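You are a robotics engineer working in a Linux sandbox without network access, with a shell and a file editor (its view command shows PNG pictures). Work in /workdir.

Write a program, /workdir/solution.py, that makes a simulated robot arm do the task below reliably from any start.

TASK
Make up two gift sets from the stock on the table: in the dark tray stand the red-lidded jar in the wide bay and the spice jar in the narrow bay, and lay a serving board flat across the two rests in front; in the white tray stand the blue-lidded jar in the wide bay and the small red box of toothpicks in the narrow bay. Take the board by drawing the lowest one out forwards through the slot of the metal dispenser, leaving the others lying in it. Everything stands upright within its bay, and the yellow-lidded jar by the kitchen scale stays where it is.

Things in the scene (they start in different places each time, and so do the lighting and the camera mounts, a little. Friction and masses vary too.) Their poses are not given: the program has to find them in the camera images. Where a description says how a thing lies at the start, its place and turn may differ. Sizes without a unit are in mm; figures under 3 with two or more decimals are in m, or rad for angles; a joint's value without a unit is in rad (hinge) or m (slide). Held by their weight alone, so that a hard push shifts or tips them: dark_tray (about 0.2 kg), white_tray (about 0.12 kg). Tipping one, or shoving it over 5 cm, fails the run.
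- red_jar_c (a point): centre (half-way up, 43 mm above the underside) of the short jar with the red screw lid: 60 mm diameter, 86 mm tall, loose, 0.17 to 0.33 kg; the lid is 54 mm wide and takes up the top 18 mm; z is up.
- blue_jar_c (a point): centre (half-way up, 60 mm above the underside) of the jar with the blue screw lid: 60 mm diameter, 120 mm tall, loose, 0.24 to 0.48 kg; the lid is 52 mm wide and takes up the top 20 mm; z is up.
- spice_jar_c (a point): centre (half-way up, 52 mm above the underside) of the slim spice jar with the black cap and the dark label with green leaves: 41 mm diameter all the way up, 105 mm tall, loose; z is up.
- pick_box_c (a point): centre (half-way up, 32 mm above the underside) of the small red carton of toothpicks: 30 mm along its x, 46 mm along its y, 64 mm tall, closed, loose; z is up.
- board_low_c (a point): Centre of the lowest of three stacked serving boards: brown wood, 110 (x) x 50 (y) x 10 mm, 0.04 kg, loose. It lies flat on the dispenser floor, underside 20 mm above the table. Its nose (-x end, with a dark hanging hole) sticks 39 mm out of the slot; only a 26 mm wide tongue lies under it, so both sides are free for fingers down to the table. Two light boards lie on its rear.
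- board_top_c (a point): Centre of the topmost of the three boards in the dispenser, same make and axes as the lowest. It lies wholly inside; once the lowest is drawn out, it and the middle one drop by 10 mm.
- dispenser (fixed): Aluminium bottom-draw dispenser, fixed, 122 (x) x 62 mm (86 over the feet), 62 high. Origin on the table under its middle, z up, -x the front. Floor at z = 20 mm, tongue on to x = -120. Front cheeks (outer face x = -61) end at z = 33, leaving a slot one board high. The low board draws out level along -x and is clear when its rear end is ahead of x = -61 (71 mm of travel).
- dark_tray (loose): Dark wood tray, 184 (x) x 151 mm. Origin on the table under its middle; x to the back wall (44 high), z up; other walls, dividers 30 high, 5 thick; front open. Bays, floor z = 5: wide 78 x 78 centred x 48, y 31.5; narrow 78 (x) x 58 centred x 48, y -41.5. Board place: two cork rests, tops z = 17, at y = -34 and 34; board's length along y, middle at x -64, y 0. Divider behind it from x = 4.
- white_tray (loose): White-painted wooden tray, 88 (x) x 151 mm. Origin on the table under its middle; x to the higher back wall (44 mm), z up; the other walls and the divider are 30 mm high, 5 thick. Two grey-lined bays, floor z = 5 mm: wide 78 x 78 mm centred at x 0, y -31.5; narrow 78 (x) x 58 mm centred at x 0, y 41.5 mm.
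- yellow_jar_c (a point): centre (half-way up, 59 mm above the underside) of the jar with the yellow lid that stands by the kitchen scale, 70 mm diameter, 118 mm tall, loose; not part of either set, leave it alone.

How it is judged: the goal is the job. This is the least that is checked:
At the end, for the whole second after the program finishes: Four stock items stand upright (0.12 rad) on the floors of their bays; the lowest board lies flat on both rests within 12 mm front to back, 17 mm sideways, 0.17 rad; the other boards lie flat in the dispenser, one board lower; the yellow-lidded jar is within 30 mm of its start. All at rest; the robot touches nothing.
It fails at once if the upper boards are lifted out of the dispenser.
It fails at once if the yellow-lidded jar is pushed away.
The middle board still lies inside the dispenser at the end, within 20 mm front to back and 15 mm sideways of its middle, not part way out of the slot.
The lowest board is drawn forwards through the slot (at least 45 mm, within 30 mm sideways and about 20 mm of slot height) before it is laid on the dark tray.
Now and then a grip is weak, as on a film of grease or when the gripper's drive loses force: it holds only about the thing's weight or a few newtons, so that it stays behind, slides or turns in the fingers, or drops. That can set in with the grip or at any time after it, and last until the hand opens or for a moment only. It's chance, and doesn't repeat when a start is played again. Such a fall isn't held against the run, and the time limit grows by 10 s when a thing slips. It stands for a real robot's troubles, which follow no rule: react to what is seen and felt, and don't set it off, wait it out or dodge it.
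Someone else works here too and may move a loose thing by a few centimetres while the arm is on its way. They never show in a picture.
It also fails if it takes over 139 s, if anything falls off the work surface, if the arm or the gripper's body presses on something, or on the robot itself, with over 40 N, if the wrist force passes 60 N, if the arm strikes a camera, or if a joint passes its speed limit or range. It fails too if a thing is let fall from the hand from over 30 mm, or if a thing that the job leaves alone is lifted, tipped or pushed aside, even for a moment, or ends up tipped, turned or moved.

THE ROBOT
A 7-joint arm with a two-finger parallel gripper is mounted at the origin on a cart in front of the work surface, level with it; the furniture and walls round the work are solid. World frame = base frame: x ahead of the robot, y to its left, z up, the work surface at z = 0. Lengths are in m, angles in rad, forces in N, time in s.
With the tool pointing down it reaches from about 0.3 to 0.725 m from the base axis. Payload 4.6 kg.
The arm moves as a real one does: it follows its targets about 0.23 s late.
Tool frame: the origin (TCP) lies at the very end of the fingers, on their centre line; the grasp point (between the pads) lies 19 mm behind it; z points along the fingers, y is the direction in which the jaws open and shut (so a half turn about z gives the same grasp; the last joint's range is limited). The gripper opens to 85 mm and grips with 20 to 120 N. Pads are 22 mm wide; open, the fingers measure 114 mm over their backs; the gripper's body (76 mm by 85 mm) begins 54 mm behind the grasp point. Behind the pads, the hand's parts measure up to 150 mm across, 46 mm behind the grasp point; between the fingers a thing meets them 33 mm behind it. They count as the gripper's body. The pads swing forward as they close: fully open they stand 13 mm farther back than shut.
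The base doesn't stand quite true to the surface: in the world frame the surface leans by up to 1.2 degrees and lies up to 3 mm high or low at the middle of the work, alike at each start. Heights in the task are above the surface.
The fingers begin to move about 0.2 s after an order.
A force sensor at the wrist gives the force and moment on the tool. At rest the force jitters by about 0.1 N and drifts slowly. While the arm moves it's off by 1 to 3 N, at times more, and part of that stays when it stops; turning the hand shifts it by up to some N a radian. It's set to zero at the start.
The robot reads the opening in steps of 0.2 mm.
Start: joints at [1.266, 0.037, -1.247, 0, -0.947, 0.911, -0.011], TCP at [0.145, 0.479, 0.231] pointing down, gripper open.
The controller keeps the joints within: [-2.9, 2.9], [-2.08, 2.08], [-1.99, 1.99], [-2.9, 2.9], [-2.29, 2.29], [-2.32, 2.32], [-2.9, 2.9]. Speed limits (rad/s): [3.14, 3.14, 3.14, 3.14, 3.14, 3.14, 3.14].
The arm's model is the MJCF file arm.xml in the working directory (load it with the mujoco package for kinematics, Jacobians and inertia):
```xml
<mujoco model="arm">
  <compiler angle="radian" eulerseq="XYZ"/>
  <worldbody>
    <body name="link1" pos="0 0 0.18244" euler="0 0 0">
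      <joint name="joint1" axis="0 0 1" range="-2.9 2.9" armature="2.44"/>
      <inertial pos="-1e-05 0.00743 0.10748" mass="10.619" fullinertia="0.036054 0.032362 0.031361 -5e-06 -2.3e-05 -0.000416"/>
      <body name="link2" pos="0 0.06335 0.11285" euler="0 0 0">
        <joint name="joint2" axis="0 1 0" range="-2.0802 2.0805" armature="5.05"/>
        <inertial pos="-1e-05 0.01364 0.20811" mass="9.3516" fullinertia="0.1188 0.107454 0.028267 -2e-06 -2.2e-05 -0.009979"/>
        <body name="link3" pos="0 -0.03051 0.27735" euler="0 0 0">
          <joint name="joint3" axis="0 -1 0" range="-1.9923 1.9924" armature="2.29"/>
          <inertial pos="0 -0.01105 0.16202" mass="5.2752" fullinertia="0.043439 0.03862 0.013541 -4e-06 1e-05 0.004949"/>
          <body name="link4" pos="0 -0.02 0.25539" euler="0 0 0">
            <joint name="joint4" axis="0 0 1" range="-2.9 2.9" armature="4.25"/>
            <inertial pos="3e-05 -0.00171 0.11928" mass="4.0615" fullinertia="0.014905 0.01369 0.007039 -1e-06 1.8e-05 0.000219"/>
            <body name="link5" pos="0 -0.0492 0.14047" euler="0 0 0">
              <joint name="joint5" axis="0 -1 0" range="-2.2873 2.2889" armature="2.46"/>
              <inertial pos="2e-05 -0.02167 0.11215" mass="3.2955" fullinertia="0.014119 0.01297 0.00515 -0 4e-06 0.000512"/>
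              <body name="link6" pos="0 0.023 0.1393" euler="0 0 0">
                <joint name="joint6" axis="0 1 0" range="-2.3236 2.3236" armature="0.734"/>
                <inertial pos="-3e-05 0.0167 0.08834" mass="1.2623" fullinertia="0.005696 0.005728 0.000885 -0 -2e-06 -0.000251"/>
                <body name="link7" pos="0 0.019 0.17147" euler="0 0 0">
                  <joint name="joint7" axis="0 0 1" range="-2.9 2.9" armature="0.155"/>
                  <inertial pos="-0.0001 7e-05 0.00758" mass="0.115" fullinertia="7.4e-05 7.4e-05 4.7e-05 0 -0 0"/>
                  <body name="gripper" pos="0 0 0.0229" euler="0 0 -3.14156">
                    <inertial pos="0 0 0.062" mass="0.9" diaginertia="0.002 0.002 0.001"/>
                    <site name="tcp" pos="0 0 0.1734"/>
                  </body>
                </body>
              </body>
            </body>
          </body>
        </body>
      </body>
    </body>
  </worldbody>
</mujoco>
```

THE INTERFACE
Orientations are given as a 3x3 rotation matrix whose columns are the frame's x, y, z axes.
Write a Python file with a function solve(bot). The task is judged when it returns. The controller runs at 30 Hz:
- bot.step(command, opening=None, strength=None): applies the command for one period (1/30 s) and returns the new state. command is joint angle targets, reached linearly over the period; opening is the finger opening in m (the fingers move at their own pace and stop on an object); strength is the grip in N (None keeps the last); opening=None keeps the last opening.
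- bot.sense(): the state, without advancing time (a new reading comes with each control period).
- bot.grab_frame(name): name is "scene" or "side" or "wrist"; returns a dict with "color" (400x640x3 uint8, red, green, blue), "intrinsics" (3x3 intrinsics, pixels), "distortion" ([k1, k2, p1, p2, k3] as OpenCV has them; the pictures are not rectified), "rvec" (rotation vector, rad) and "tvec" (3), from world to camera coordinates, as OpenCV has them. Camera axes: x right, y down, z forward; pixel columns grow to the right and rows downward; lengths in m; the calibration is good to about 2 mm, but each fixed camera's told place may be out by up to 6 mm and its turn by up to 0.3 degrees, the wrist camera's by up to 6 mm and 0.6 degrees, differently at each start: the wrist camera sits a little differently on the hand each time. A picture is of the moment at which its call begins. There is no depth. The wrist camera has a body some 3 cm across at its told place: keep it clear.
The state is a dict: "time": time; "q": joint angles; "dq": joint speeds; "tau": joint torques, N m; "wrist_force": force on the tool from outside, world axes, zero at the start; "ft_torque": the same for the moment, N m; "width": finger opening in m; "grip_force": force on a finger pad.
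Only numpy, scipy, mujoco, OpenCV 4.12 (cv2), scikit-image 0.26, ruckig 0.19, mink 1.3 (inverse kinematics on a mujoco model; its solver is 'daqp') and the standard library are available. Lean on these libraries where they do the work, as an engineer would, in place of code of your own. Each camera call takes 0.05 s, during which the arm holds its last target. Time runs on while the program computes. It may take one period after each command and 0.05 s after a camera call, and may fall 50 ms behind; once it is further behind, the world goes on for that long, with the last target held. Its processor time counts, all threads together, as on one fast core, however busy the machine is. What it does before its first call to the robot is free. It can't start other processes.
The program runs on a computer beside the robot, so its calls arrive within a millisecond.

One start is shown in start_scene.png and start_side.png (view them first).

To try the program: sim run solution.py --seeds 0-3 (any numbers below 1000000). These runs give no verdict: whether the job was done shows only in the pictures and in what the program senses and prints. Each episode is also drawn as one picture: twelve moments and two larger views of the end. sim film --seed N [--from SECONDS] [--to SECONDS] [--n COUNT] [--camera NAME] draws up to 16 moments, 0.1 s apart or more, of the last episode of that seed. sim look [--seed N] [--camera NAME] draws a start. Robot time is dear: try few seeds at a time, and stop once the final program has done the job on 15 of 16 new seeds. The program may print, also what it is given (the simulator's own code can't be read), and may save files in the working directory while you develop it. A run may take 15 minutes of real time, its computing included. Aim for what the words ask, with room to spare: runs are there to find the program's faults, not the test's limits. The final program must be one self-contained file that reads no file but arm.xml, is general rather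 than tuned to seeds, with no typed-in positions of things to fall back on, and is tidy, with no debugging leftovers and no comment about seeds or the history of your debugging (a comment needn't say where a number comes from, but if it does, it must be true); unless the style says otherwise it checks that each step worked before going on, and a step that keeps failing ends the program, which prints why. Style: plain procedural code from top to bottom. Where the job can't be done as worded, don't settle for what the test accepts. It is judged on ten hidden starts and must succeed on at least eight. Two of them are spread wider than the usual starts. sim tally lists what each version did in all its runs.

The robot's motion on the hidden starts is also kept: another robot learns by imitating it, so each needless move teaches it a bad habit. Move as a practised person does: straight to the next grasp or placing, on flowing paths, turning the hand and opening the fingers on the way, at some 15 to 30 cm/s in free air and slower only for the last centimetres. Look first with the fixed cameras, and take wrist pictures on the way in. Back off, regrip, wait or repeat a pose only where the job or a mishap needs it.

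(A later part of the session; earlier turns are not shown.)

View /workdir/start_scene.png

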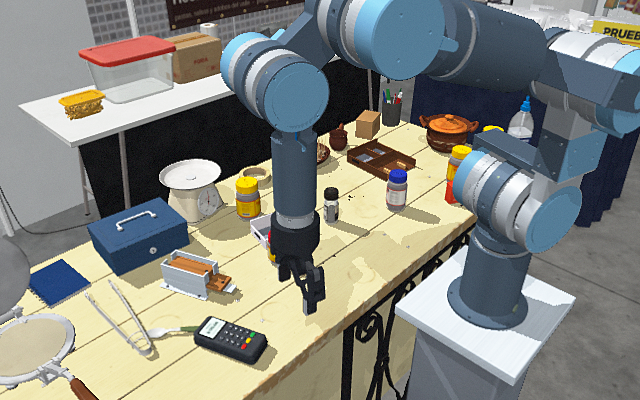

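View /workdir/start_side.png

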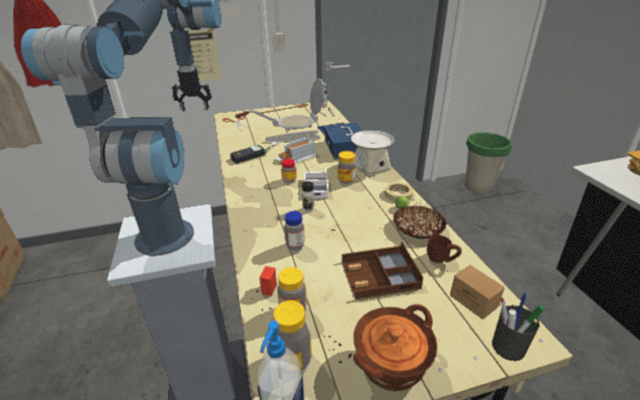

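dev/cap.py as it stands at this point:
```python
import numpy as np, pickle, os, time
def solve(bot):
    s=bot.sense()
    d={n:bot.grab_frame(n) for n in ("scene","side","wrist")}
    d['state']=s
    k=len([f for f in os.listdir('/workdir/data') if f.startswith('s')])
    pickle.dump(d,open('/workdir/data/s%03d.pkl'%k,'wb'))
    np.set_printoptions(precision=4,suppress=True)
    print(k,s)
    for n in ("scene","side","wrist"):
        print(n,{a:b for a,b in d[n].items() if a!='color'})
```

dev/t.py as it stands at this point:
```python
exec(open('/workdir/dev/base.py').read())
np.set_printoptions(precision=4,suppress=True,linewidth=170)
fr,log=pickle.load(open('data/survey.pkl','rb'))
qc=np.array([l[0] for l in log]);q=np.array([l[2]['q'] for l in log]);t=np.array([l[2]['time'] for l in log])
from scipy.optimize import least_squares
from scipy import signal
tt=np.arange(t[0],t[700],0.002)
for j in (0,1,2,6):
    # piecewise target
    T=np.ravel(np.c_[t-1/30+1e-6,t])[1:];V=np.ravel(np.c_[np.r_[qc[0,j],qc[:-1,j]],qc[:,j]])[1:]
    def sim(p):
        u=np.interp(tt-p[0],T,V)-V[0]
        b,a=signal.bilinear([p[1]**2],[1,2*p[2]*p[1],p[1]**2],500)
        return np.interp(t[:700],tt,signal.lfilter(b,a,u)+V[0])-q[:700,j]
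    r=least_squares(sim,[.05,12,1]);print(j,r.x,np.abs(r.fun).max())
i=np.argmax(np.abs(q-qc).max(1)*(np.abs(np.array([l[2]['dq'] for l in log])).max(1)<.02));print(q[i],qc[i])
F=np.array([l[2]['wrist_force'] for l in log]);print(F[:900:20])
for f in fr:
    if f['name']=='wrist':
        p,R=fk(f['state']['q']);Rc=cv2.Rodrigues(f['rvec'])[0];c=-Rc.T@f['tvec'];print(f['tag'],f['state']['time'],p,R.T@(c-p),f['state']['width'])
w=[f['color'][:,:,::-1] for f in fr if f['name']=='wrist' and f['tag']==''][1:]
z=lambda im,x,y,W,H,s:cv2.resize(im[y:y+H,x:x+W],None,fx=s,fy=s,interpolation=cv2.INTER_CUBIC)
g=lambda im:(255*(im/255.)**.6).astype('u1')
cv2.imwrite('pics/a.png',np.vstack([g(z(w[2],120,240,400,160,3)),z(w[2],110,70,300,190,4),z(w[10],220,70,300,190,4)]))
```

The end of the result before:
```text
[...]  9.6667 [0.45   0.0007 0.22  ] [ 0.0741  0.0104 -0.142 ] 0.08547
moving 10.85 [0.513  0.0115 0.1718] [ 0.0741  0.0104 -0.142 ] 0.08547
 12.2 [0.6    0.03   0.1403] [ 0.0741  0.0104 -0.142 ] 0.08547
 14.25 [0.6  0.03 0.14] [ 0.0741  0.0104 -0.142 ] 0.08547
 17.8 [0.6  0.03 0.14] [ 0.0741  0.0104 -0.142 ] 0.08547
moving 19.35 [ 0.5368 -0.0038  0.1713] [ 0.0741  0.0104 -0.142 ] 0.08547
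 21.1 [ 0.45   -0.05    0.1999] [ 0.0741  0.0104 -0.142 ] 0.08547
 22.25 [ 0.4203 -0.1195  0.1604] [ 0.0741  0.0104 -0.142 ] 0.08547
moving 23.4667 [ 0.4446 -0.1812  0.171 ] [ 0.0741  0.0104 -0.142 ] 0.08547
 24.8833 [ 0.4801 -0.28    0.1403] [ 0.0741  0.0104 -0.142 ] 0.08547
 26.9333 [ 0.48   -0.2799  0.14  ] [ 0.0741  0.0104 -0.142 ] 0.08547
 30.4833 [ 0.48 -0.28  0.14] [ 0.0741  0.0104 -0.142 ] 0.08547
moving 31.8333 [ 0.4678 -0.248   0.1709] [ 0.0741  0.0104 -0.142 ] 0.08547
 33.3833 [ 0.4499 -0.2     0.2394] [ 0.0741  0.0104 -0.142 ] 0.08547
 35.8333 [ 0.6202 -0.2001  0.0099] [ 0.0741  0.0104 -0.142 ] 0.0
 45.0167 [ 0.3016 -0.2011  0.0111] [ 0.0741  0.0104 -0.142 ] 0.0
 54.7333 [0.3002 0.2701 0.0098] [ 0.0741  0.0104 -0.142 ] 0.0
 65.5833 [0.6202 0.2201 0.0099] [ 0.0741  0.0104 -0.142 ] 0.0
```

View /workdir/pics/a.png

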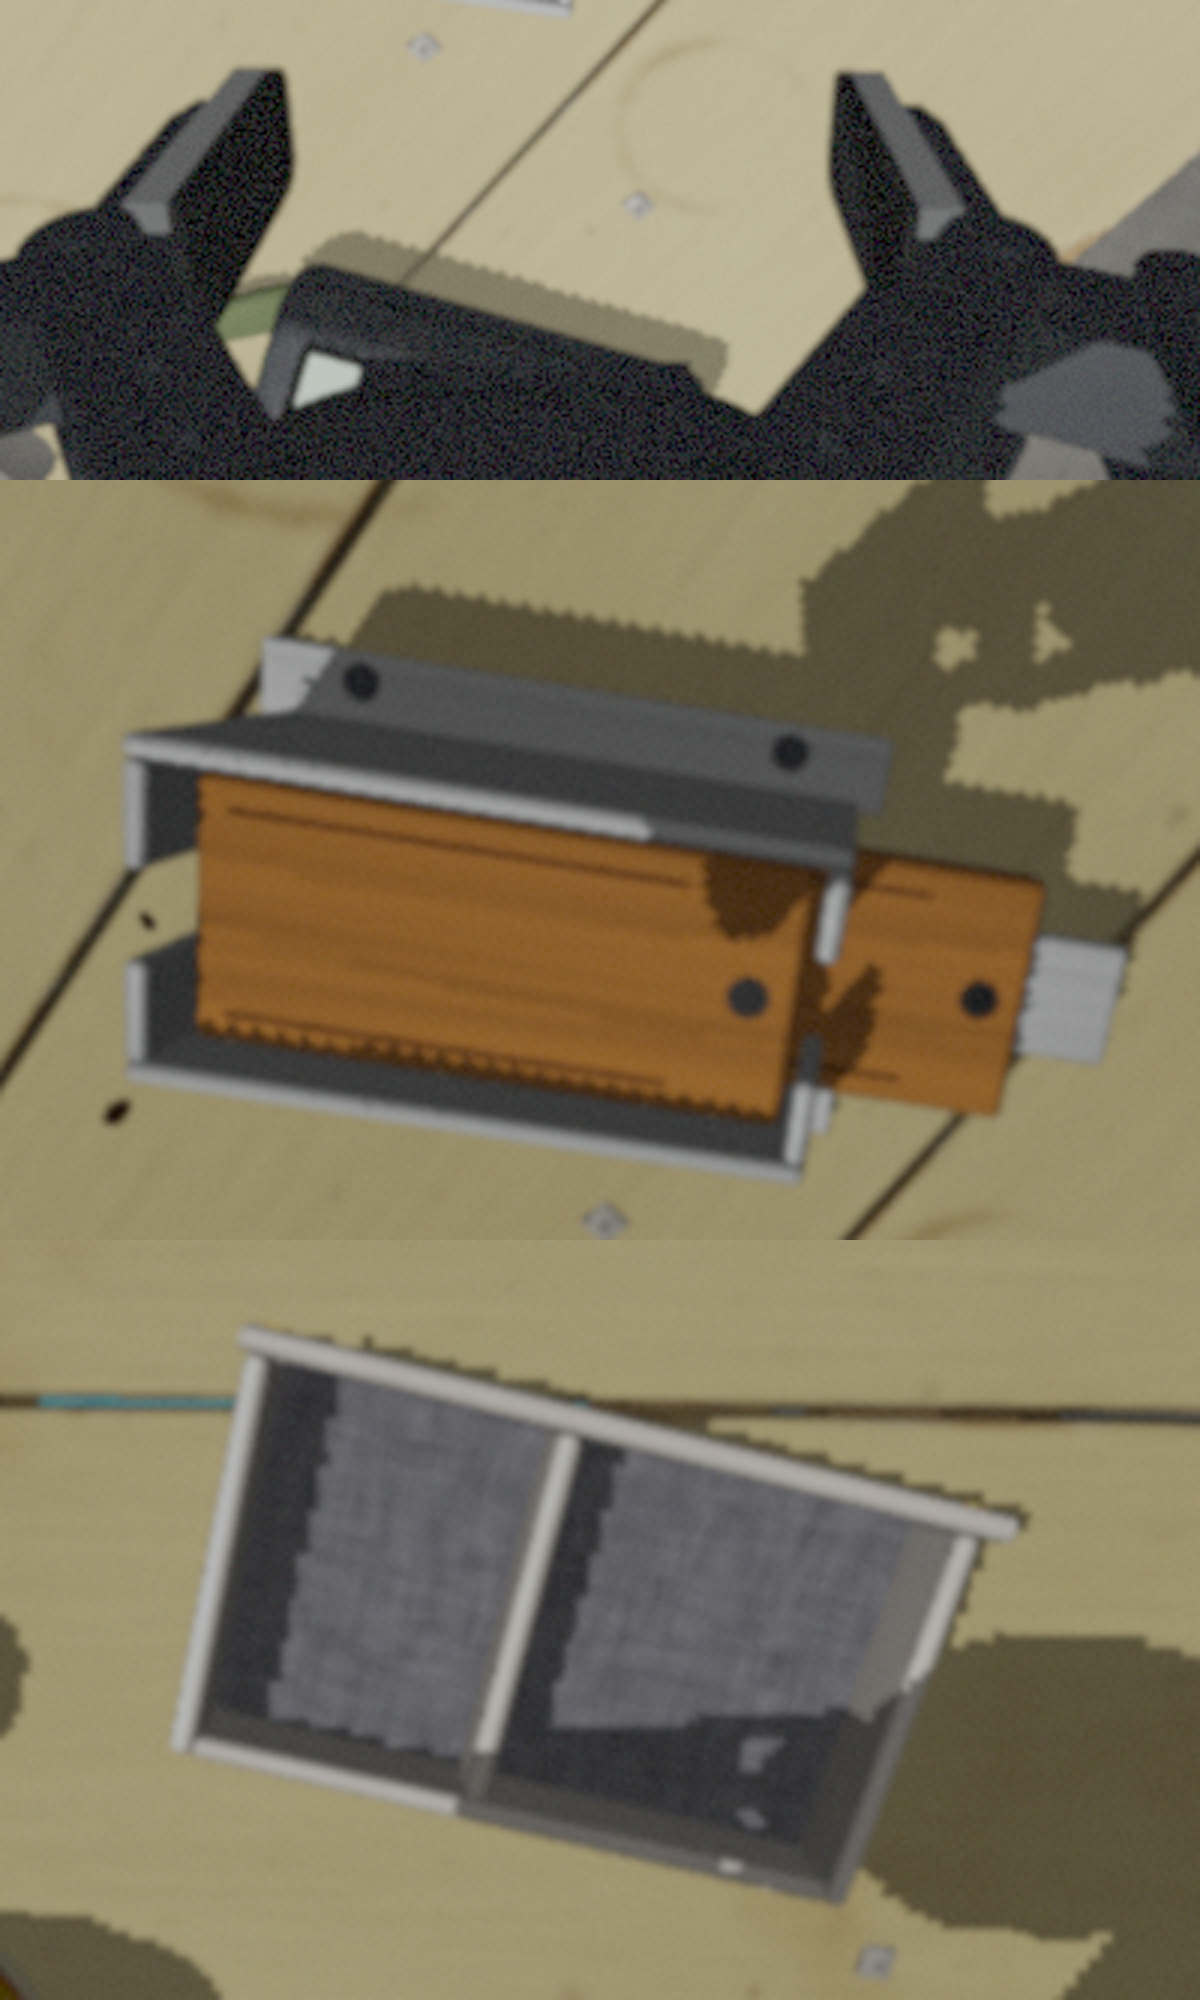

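```bash
cd /workdir; sim run dev/cap.py --seeds 8-19 | tail -1; cat > dev/lab.py <<'E'
import pickle,cv2,numpy as np,glob,time
TABLE,RED,ORANGE,BLUE,BLACK,BROWN,WOOD,GREY,YELLOW=(1<<i for i in range(9))
def classify(rgb):
    rgb=cv2.GaussianBlur(rgb,(3,3),0.7)
    s=rgb[::4,::4].reshape(-1,3);h=cv2.cvtColor(s[None],cv2.COLOR_RGB2HSV)[0]
    t=s[(h[:,0]>18)&(h[:,0]<40)&(h[:,1]>35)&(h[:,1]<120)&(h[:,2]>110)].astype('f4')
    ref=np.median(t,0);un=t[t.max(1)<250]
    if len(un)>200: ref=np.median(un/un[:,1:2],0)*ref[1]
    im=rgb.astype('f4')*(np.float32([1.06,1,.71])/ref)
    h,s,v=cv2.split(cv2.cvtColor(im,cv2.COLOR_RGB2HSV))
    h=np.where(h>300,h-360,h)
    C={TABLE:(h>36)&(h<75)&(s>.17)&(s<.55)&(v>.25),
       RED:(h<2)&(h>-25)&(s>.6)&(v>.15),
       ORANGE:(h>=2)&(h<15)&(s>.7)&(v>.25),
       BLUE:(h>220)&(h<255)&(s>.55)&(v>.15),
       BLACK:(v<.36)&(s*v<.07),
       BROWN:(h>5)&(h<30)&(s>.35)&(v<.75),
       WOOD:(h>24)&(h<38)&(s>.45)&(v>.3),
       GREY:((s<=.17)|((h>190)&(s<.3)))&(v>.2),
       YELLOW:(h>=40)&(h<62)&(s>.7)&(v>.3)}
    L=np.zeros(v.shape,'u2')
    for k,m in C.items():L|=m*np.uint16(k)
    return L,ref
COL={TABLE:(150,200,150),BROWN:(20,60,120),GREY:(255,255,255),BLACK:(0,0,0),RED:(0,0,255),ORANGE:(255,0,255),BLUE:(255,0,0),WOOD:(0,150,255),YELLOW:(0,255,255)}
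def show(L):
    o=np.full(L.shape+(3,),(200,200,0),'u1')
    for k,c in COL.items():o[L&k>0]=c
    return o
if __name__=='__main__':
    D=[pickle.load(open(f,'rb')) for f in sorted(glob.glob('data/s0*.pkl'))]
    for d in D:print([classify(d[n]['color'])[1].round() for n in('scene','side','wrist')])
    t=time.time();classify(D[0]['side']['color']);print(time.time()-t)
    for n,(x,y) in (('scene',(170,110)),('side',(190,120))):
        ims=[cv2.resize(show(classify(d[n]['color'])[0])[y:y+200,x:x+300],None,fx=1.5,fy=1.5,interpolation=0) for d in D]
        cv2.imwrite(f'pics/l_{n}.png',np.vstack([np.hstack(ims[i:i+4]) for i in range(0,20,4)]))
    fr,log=pickle.load(open('data/survey.pkl','rb'))
    w=[f for f in fr if f['name']=='wrist' and f['tag']==''][1:]
    w=[show(classify(f['color'])[0]) for f in [w[2],w[4],w[6],w[9],w[10],w[13],D[1]['wrist'],D[4]['wrist']]]
    cv2.imwrite('pics/a.png',np.vstack([np.hstack(w[i:i+2]) for i in range(0,8,2)]))
E
python dev/lab.py
```

View /workdir/pics/a.png

View /workdir/pics/l_side.png

View /workdir/pics/l_scene.png

```text
12 run
[array([240., 233., 184.], dtype=float32), array([215., 205., 159.], dtype=float32), array([186., 178., 138.], dtype=float32)]
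[array([245., 235., 175.], dtype=float32), array([214., 198., 147.], dtype=float32), array([207., 192., 144.], dtype=float32)]
[array([242., 234., 183.], dtype=float32), array([227., 220., 174.], dtype=float32), array([193., 182., 139.], dtype=float32)]
[array([242., 236., 186.], dtype=float32), array([218., 208., 161.], dtype=float32), array([216., 206., 161.], dtype=float32)]
[array([244., 235., 180.], dtype=float32), array([213., 201., 152.], dtype=float32), array([214., 214., 169.], dtype=float32)]
[array([243., 238., 182.], dtype=float32), array([234., 227., 174.], dtype=float32), array([215., 215., 165.], dtype=float32)]
[array([243., 235., 187.], dtype=float32), array([212., 201., 158.], dtype=float32), array([199., 196., 153.], dtype=float32)]
[array([243., 235., 182.], dtype=float32), array([233., 227., 182.], dtype=float32), array([210., 199., 155.], dtype=float32)]
[array([242., 231., 174.], dtype=float32), array([199., 184., 138.], dtype=float32), array([199., 186., 138.], dtype=float32)]
[array([243., 236., 187.], dtype=float32), array([235., 226., 180.], dtype=float32), array([209., 199., 155.], dtype=float32)]
[array([245., 233., 172.], dtype=float32), array([230., 218., 162.], dtype=float32), array([219., 214., 161.], dtype=float32)]
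[array([233., 223., 171.], dtype=float32), array([202., 190., 148.], dtype=float32), array([205., 192., 150.], dtype=float32)]
[array([242., 236., 186.], dtype=float32), array([232., 226., 181.], dtype=float32), array([222., 214., 172.], dtype=float32)]
[array([240., 232., 180.], dtype=float32), array([199., 184., 139.], dtype=float32), array([204., 191., 146.], dtype=float32)]
[array([241., 235., 187.], dtype=float32), array([226., 219., 173.], dtype=float32), array([216., 207., 165.], dtype=float32)]
[array([244., 236., 186.], dtype=float32), array([211., 200., 152.], dtype=float32), array([205., 204., 160.], dtype=float32)]
[array([246., 233., 173.], dtype=float32), array([209., 187., 136.], dtype=float32), array([216., 201., 149.], dtype=float32)]
[array([244., 233., 179.], dtype=float32), array([225., 214., 164.], dtype=float32), array([205., 192., 145.], dtype=float32)]
[array([245., 236., 183.], dtype=float32), array([220., 210., 159.], dtype=float32), array([208., 200., 156.], dtype=float32)]
[array([242., 234., 180.], dtype=float32), array([190., 179., 136.], dtype=float32), array([222., 211., 167.], dtype=float32)]
0.01007223129272461
```

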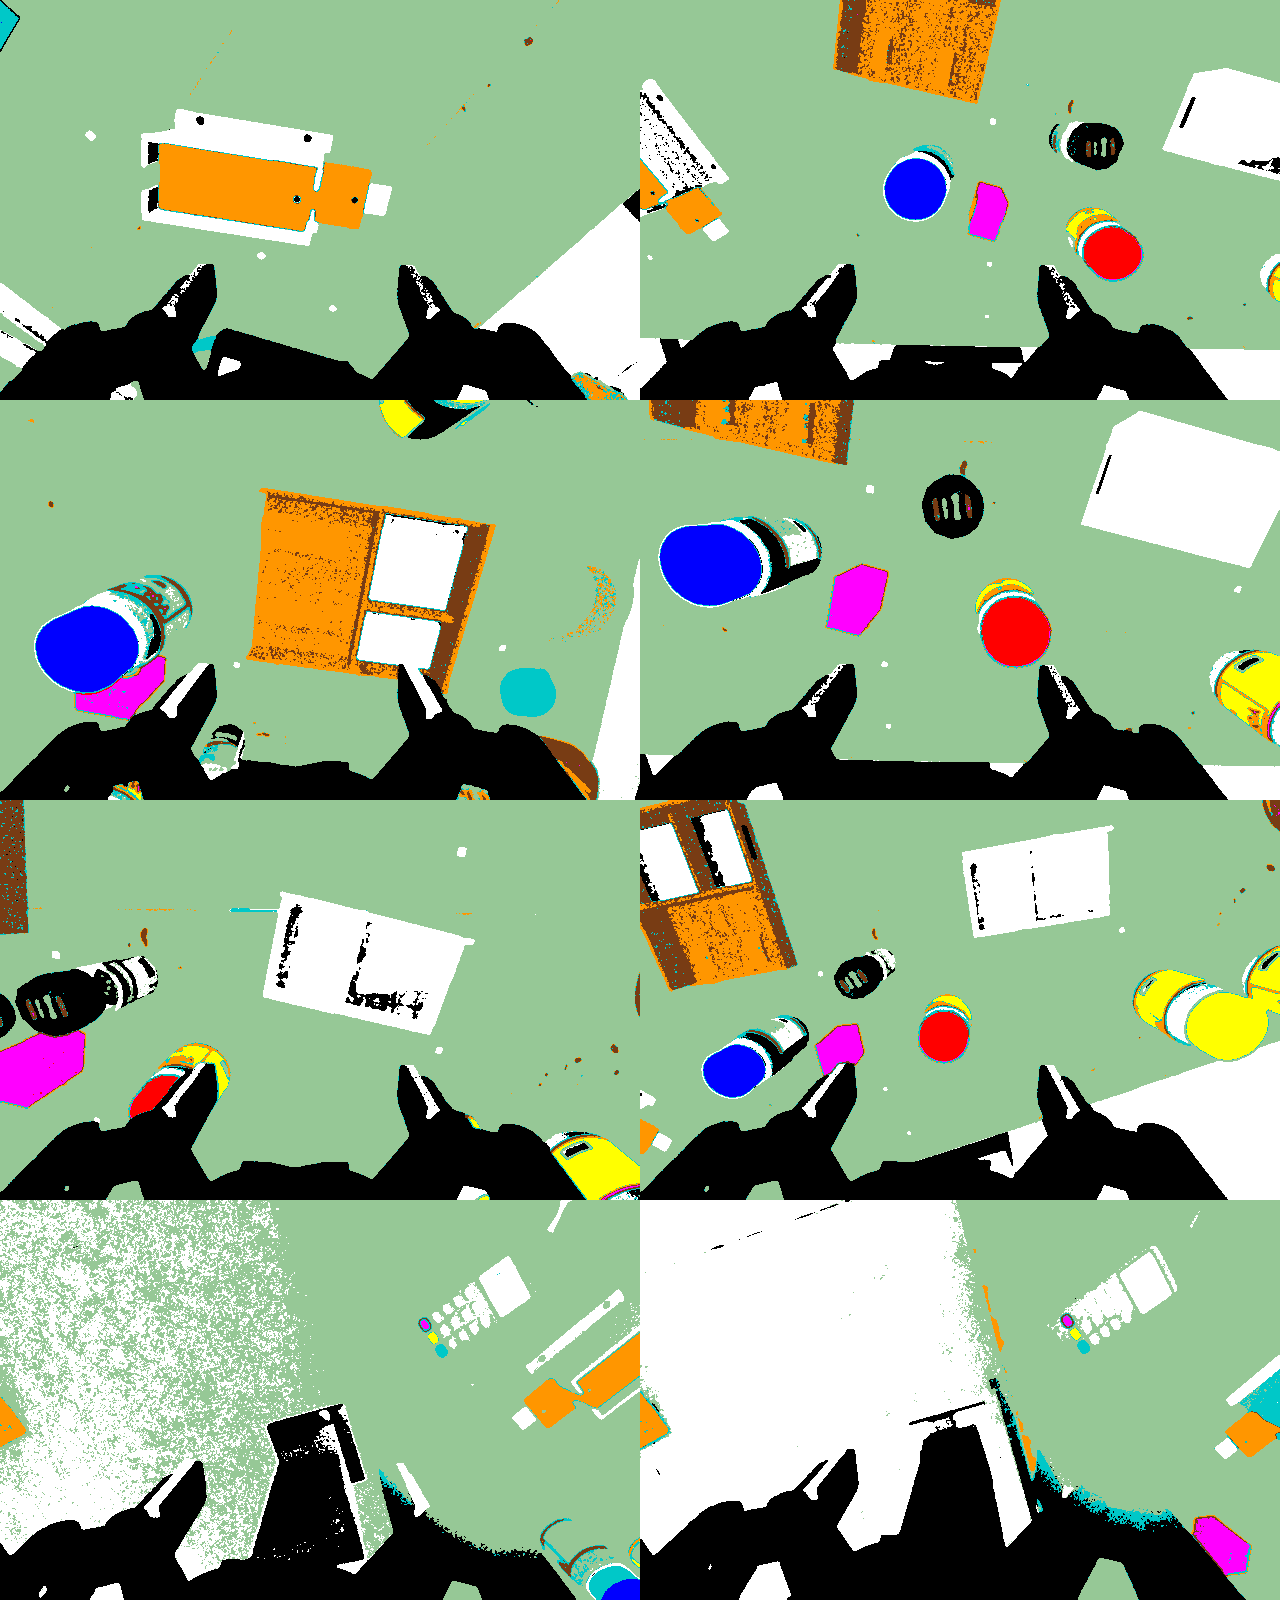

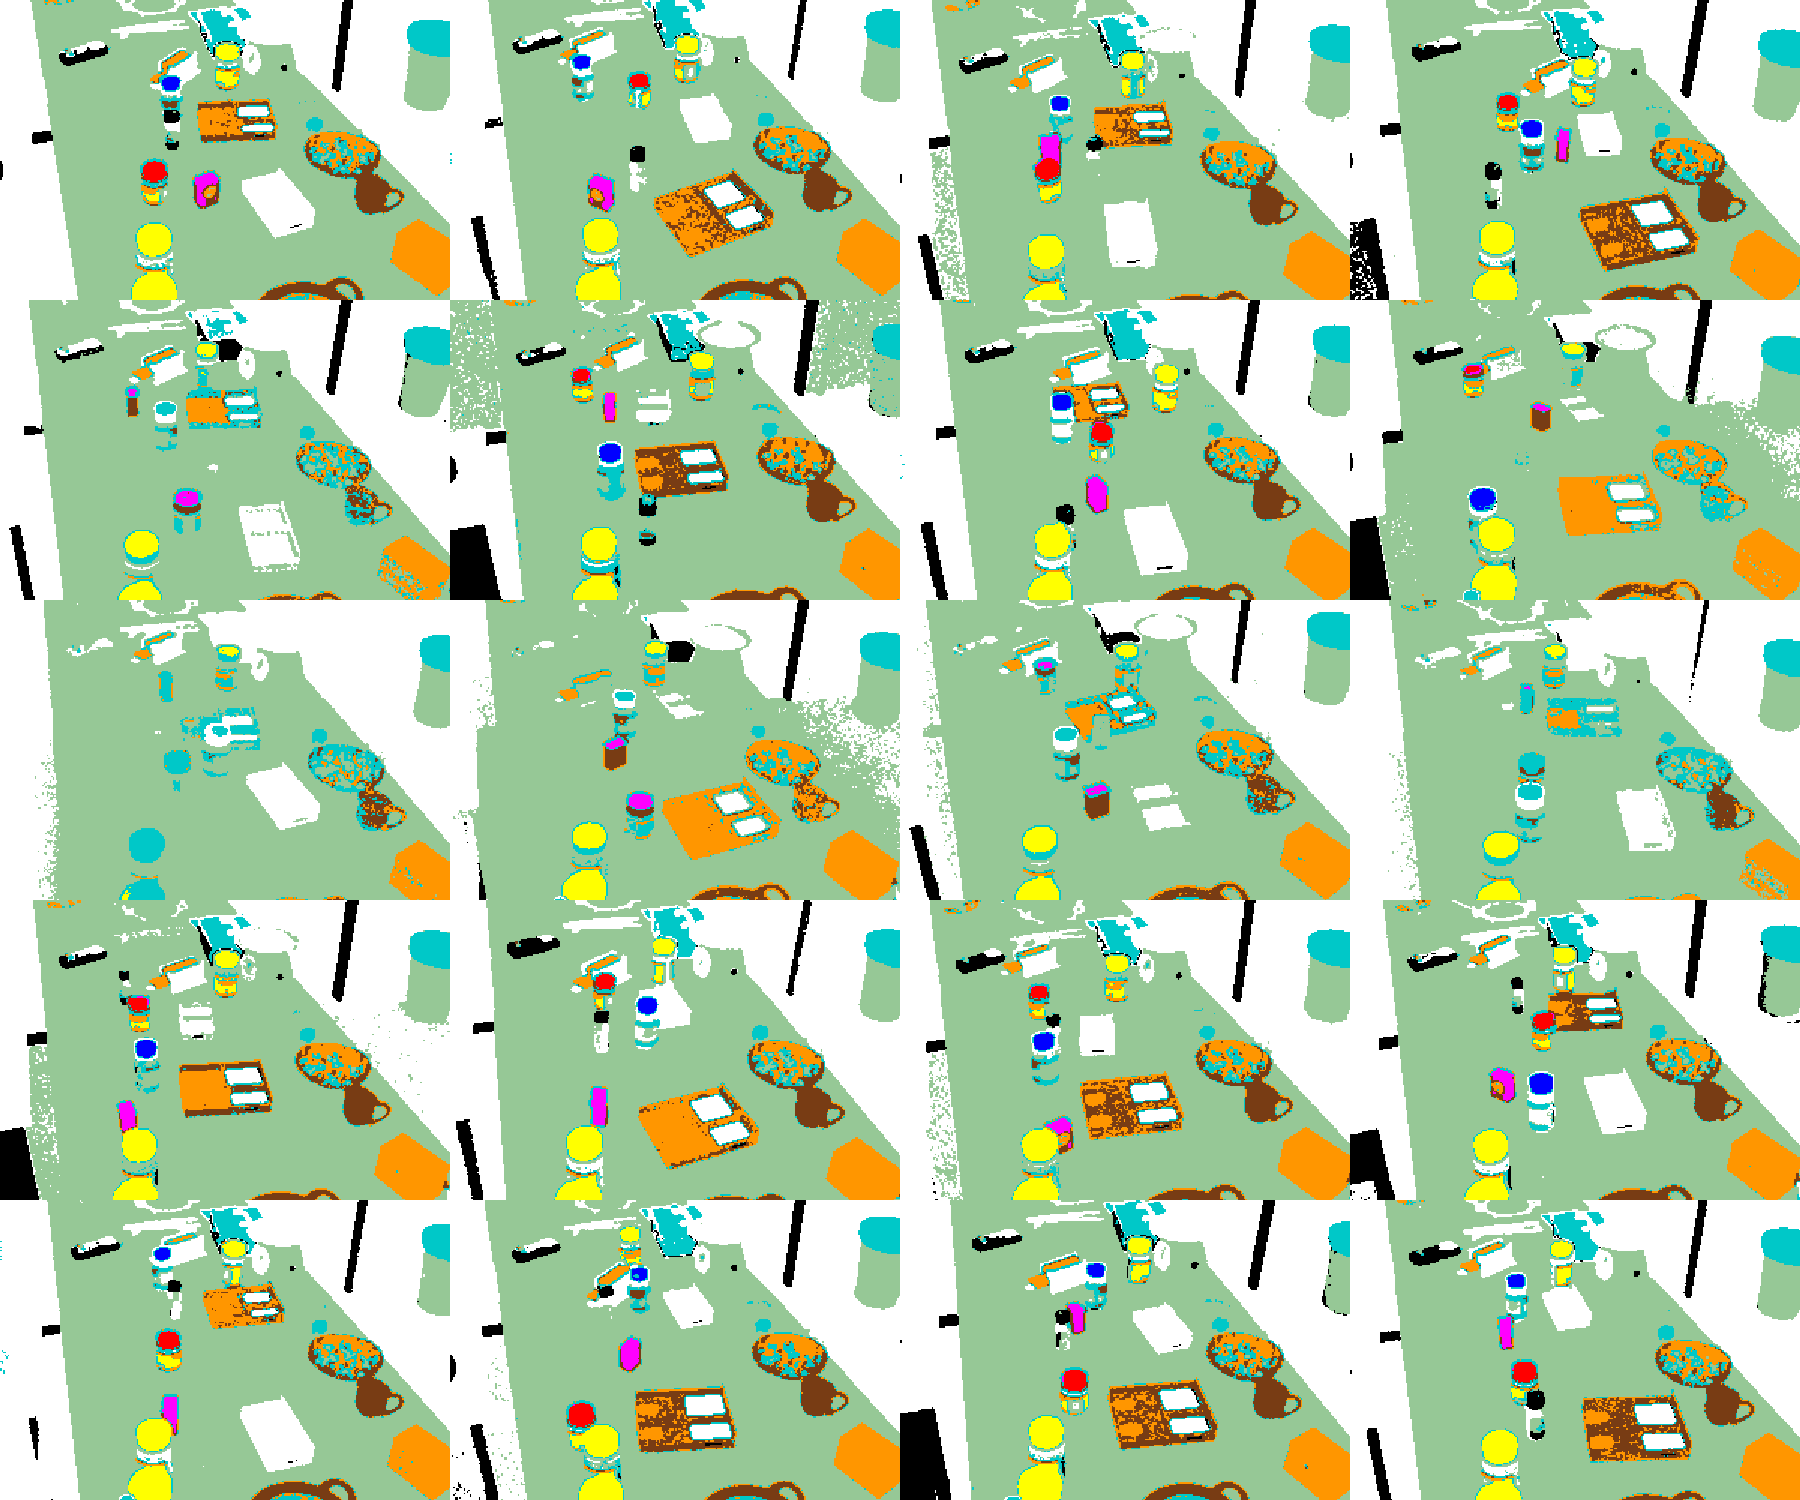

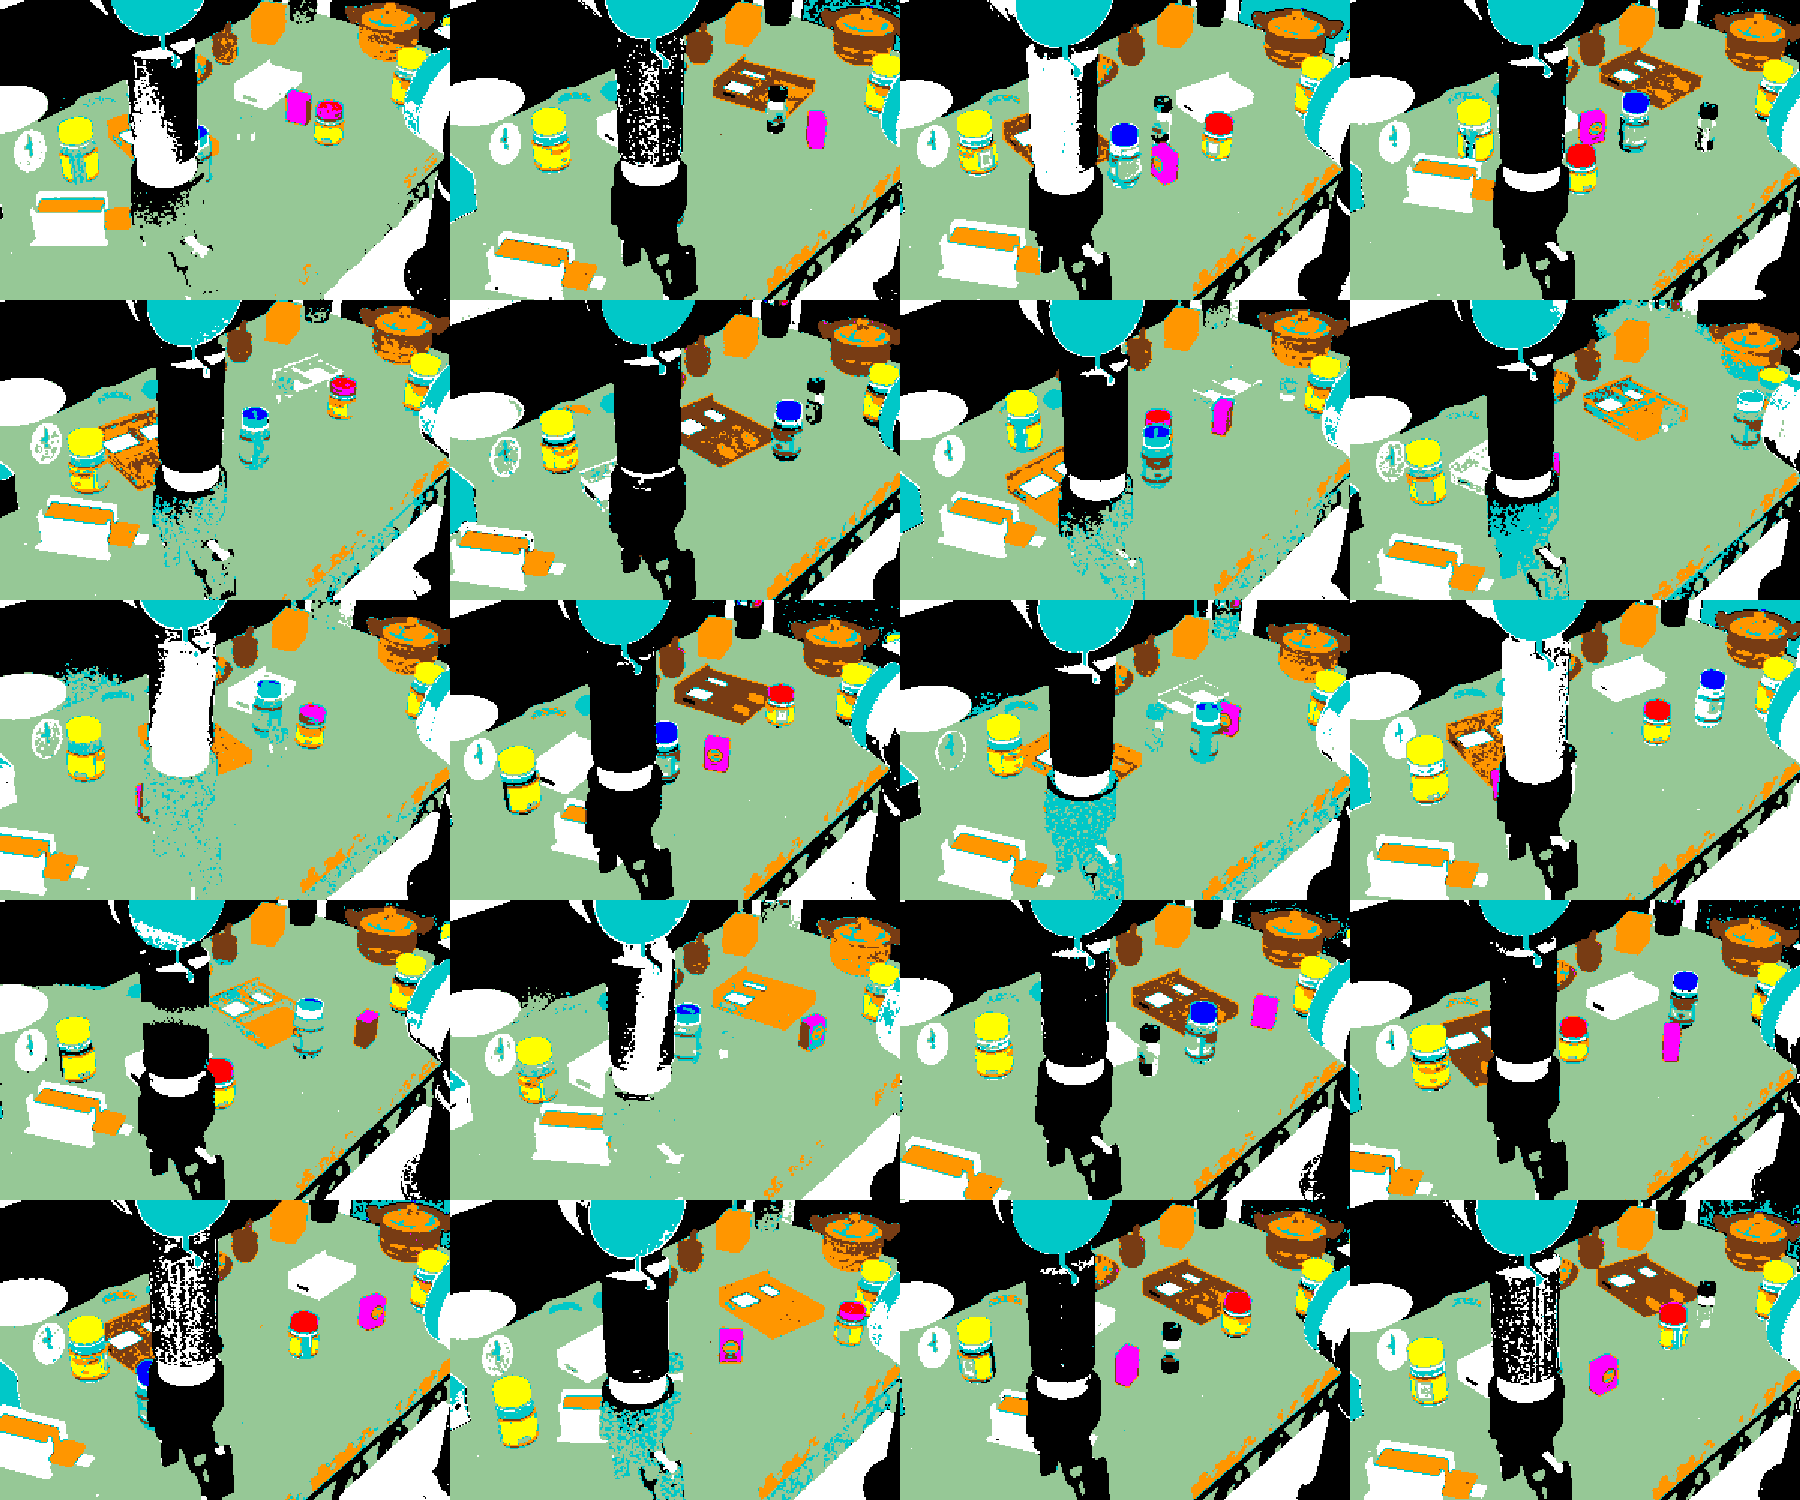

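```bash
cd /workdir; cat > dev/t.py <<'E'
import pickle,cv2,numpy as np,glob
D=[pickle.load(open(f,'rb')) for f in sorted(glob.glob('data/s0*.pkl'))]
rows=[np.hstack([D[k][n]['color'][:,:,::-1] for n in('scene','side','wrist')]) for k in (8,11,10,15)]
cv2.imwrite('pics/a.png',np.vstack(rows))
for k in (1,2,4,8,11,10):
    w=D[k]['wrist']['color'].astype(float)
    print(k,[w[y-3:y+3,x-3:x+3].mean((0,1)).round().astype(int).tolist() for x,y in[(60,385),(200,380),(300,390),(400,385),(450,360),(520,345),(570,385),(100,100),(280,100)]])
E
python dev/t.py
```

View /workdir/pics/a.png

```text
1 [[31, 31, 34], [24, 25, 26], [24, 26, 27], [26, 27, 28], [41, 39, 37], [54, 50, 40], [171, 158, 119], [118, 111, 102], [113, 106, 97]]
2 [[14, 16, 17], [30, 31, 36], [19, 19, 22], [33, 34, 38], [32, 34, 37], [30, 30, 35], [31, 31, 35], [109, 106, 100], [103, 100, 94]]
4 [[18, 19, 20], [23, 23, 27], [20, 22, 25], [27, 28, 28], [37, 38, 33], [36, 38, 32], [26, 27, 27], [112, 113, 112], [106, 107, 106]]
8 [[43, 44, 43], [23, 25, 26], [25, 26, 28], [26, 27, 29], [30, 32, 33], [26, 27, 29], [199, 187, 140], [112, 108, 98], [107, 103, 93]]
11 [[29, 31, 34], [41, 40, 46], [40, 40, 46], [40, 41, 46], [48, 49, 54], [42, 41, 46], [41, 40, 45], [119, 115, 109], [112, 107, 102]]
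10 [[31, 31, 33], [21, 21, 23], [22, 22, 24], [22, 22, 25], [33, 34, 36], [22, 22, 25], [24, 24, 25], [115, 117, 119], [108, 110, 112]]
```

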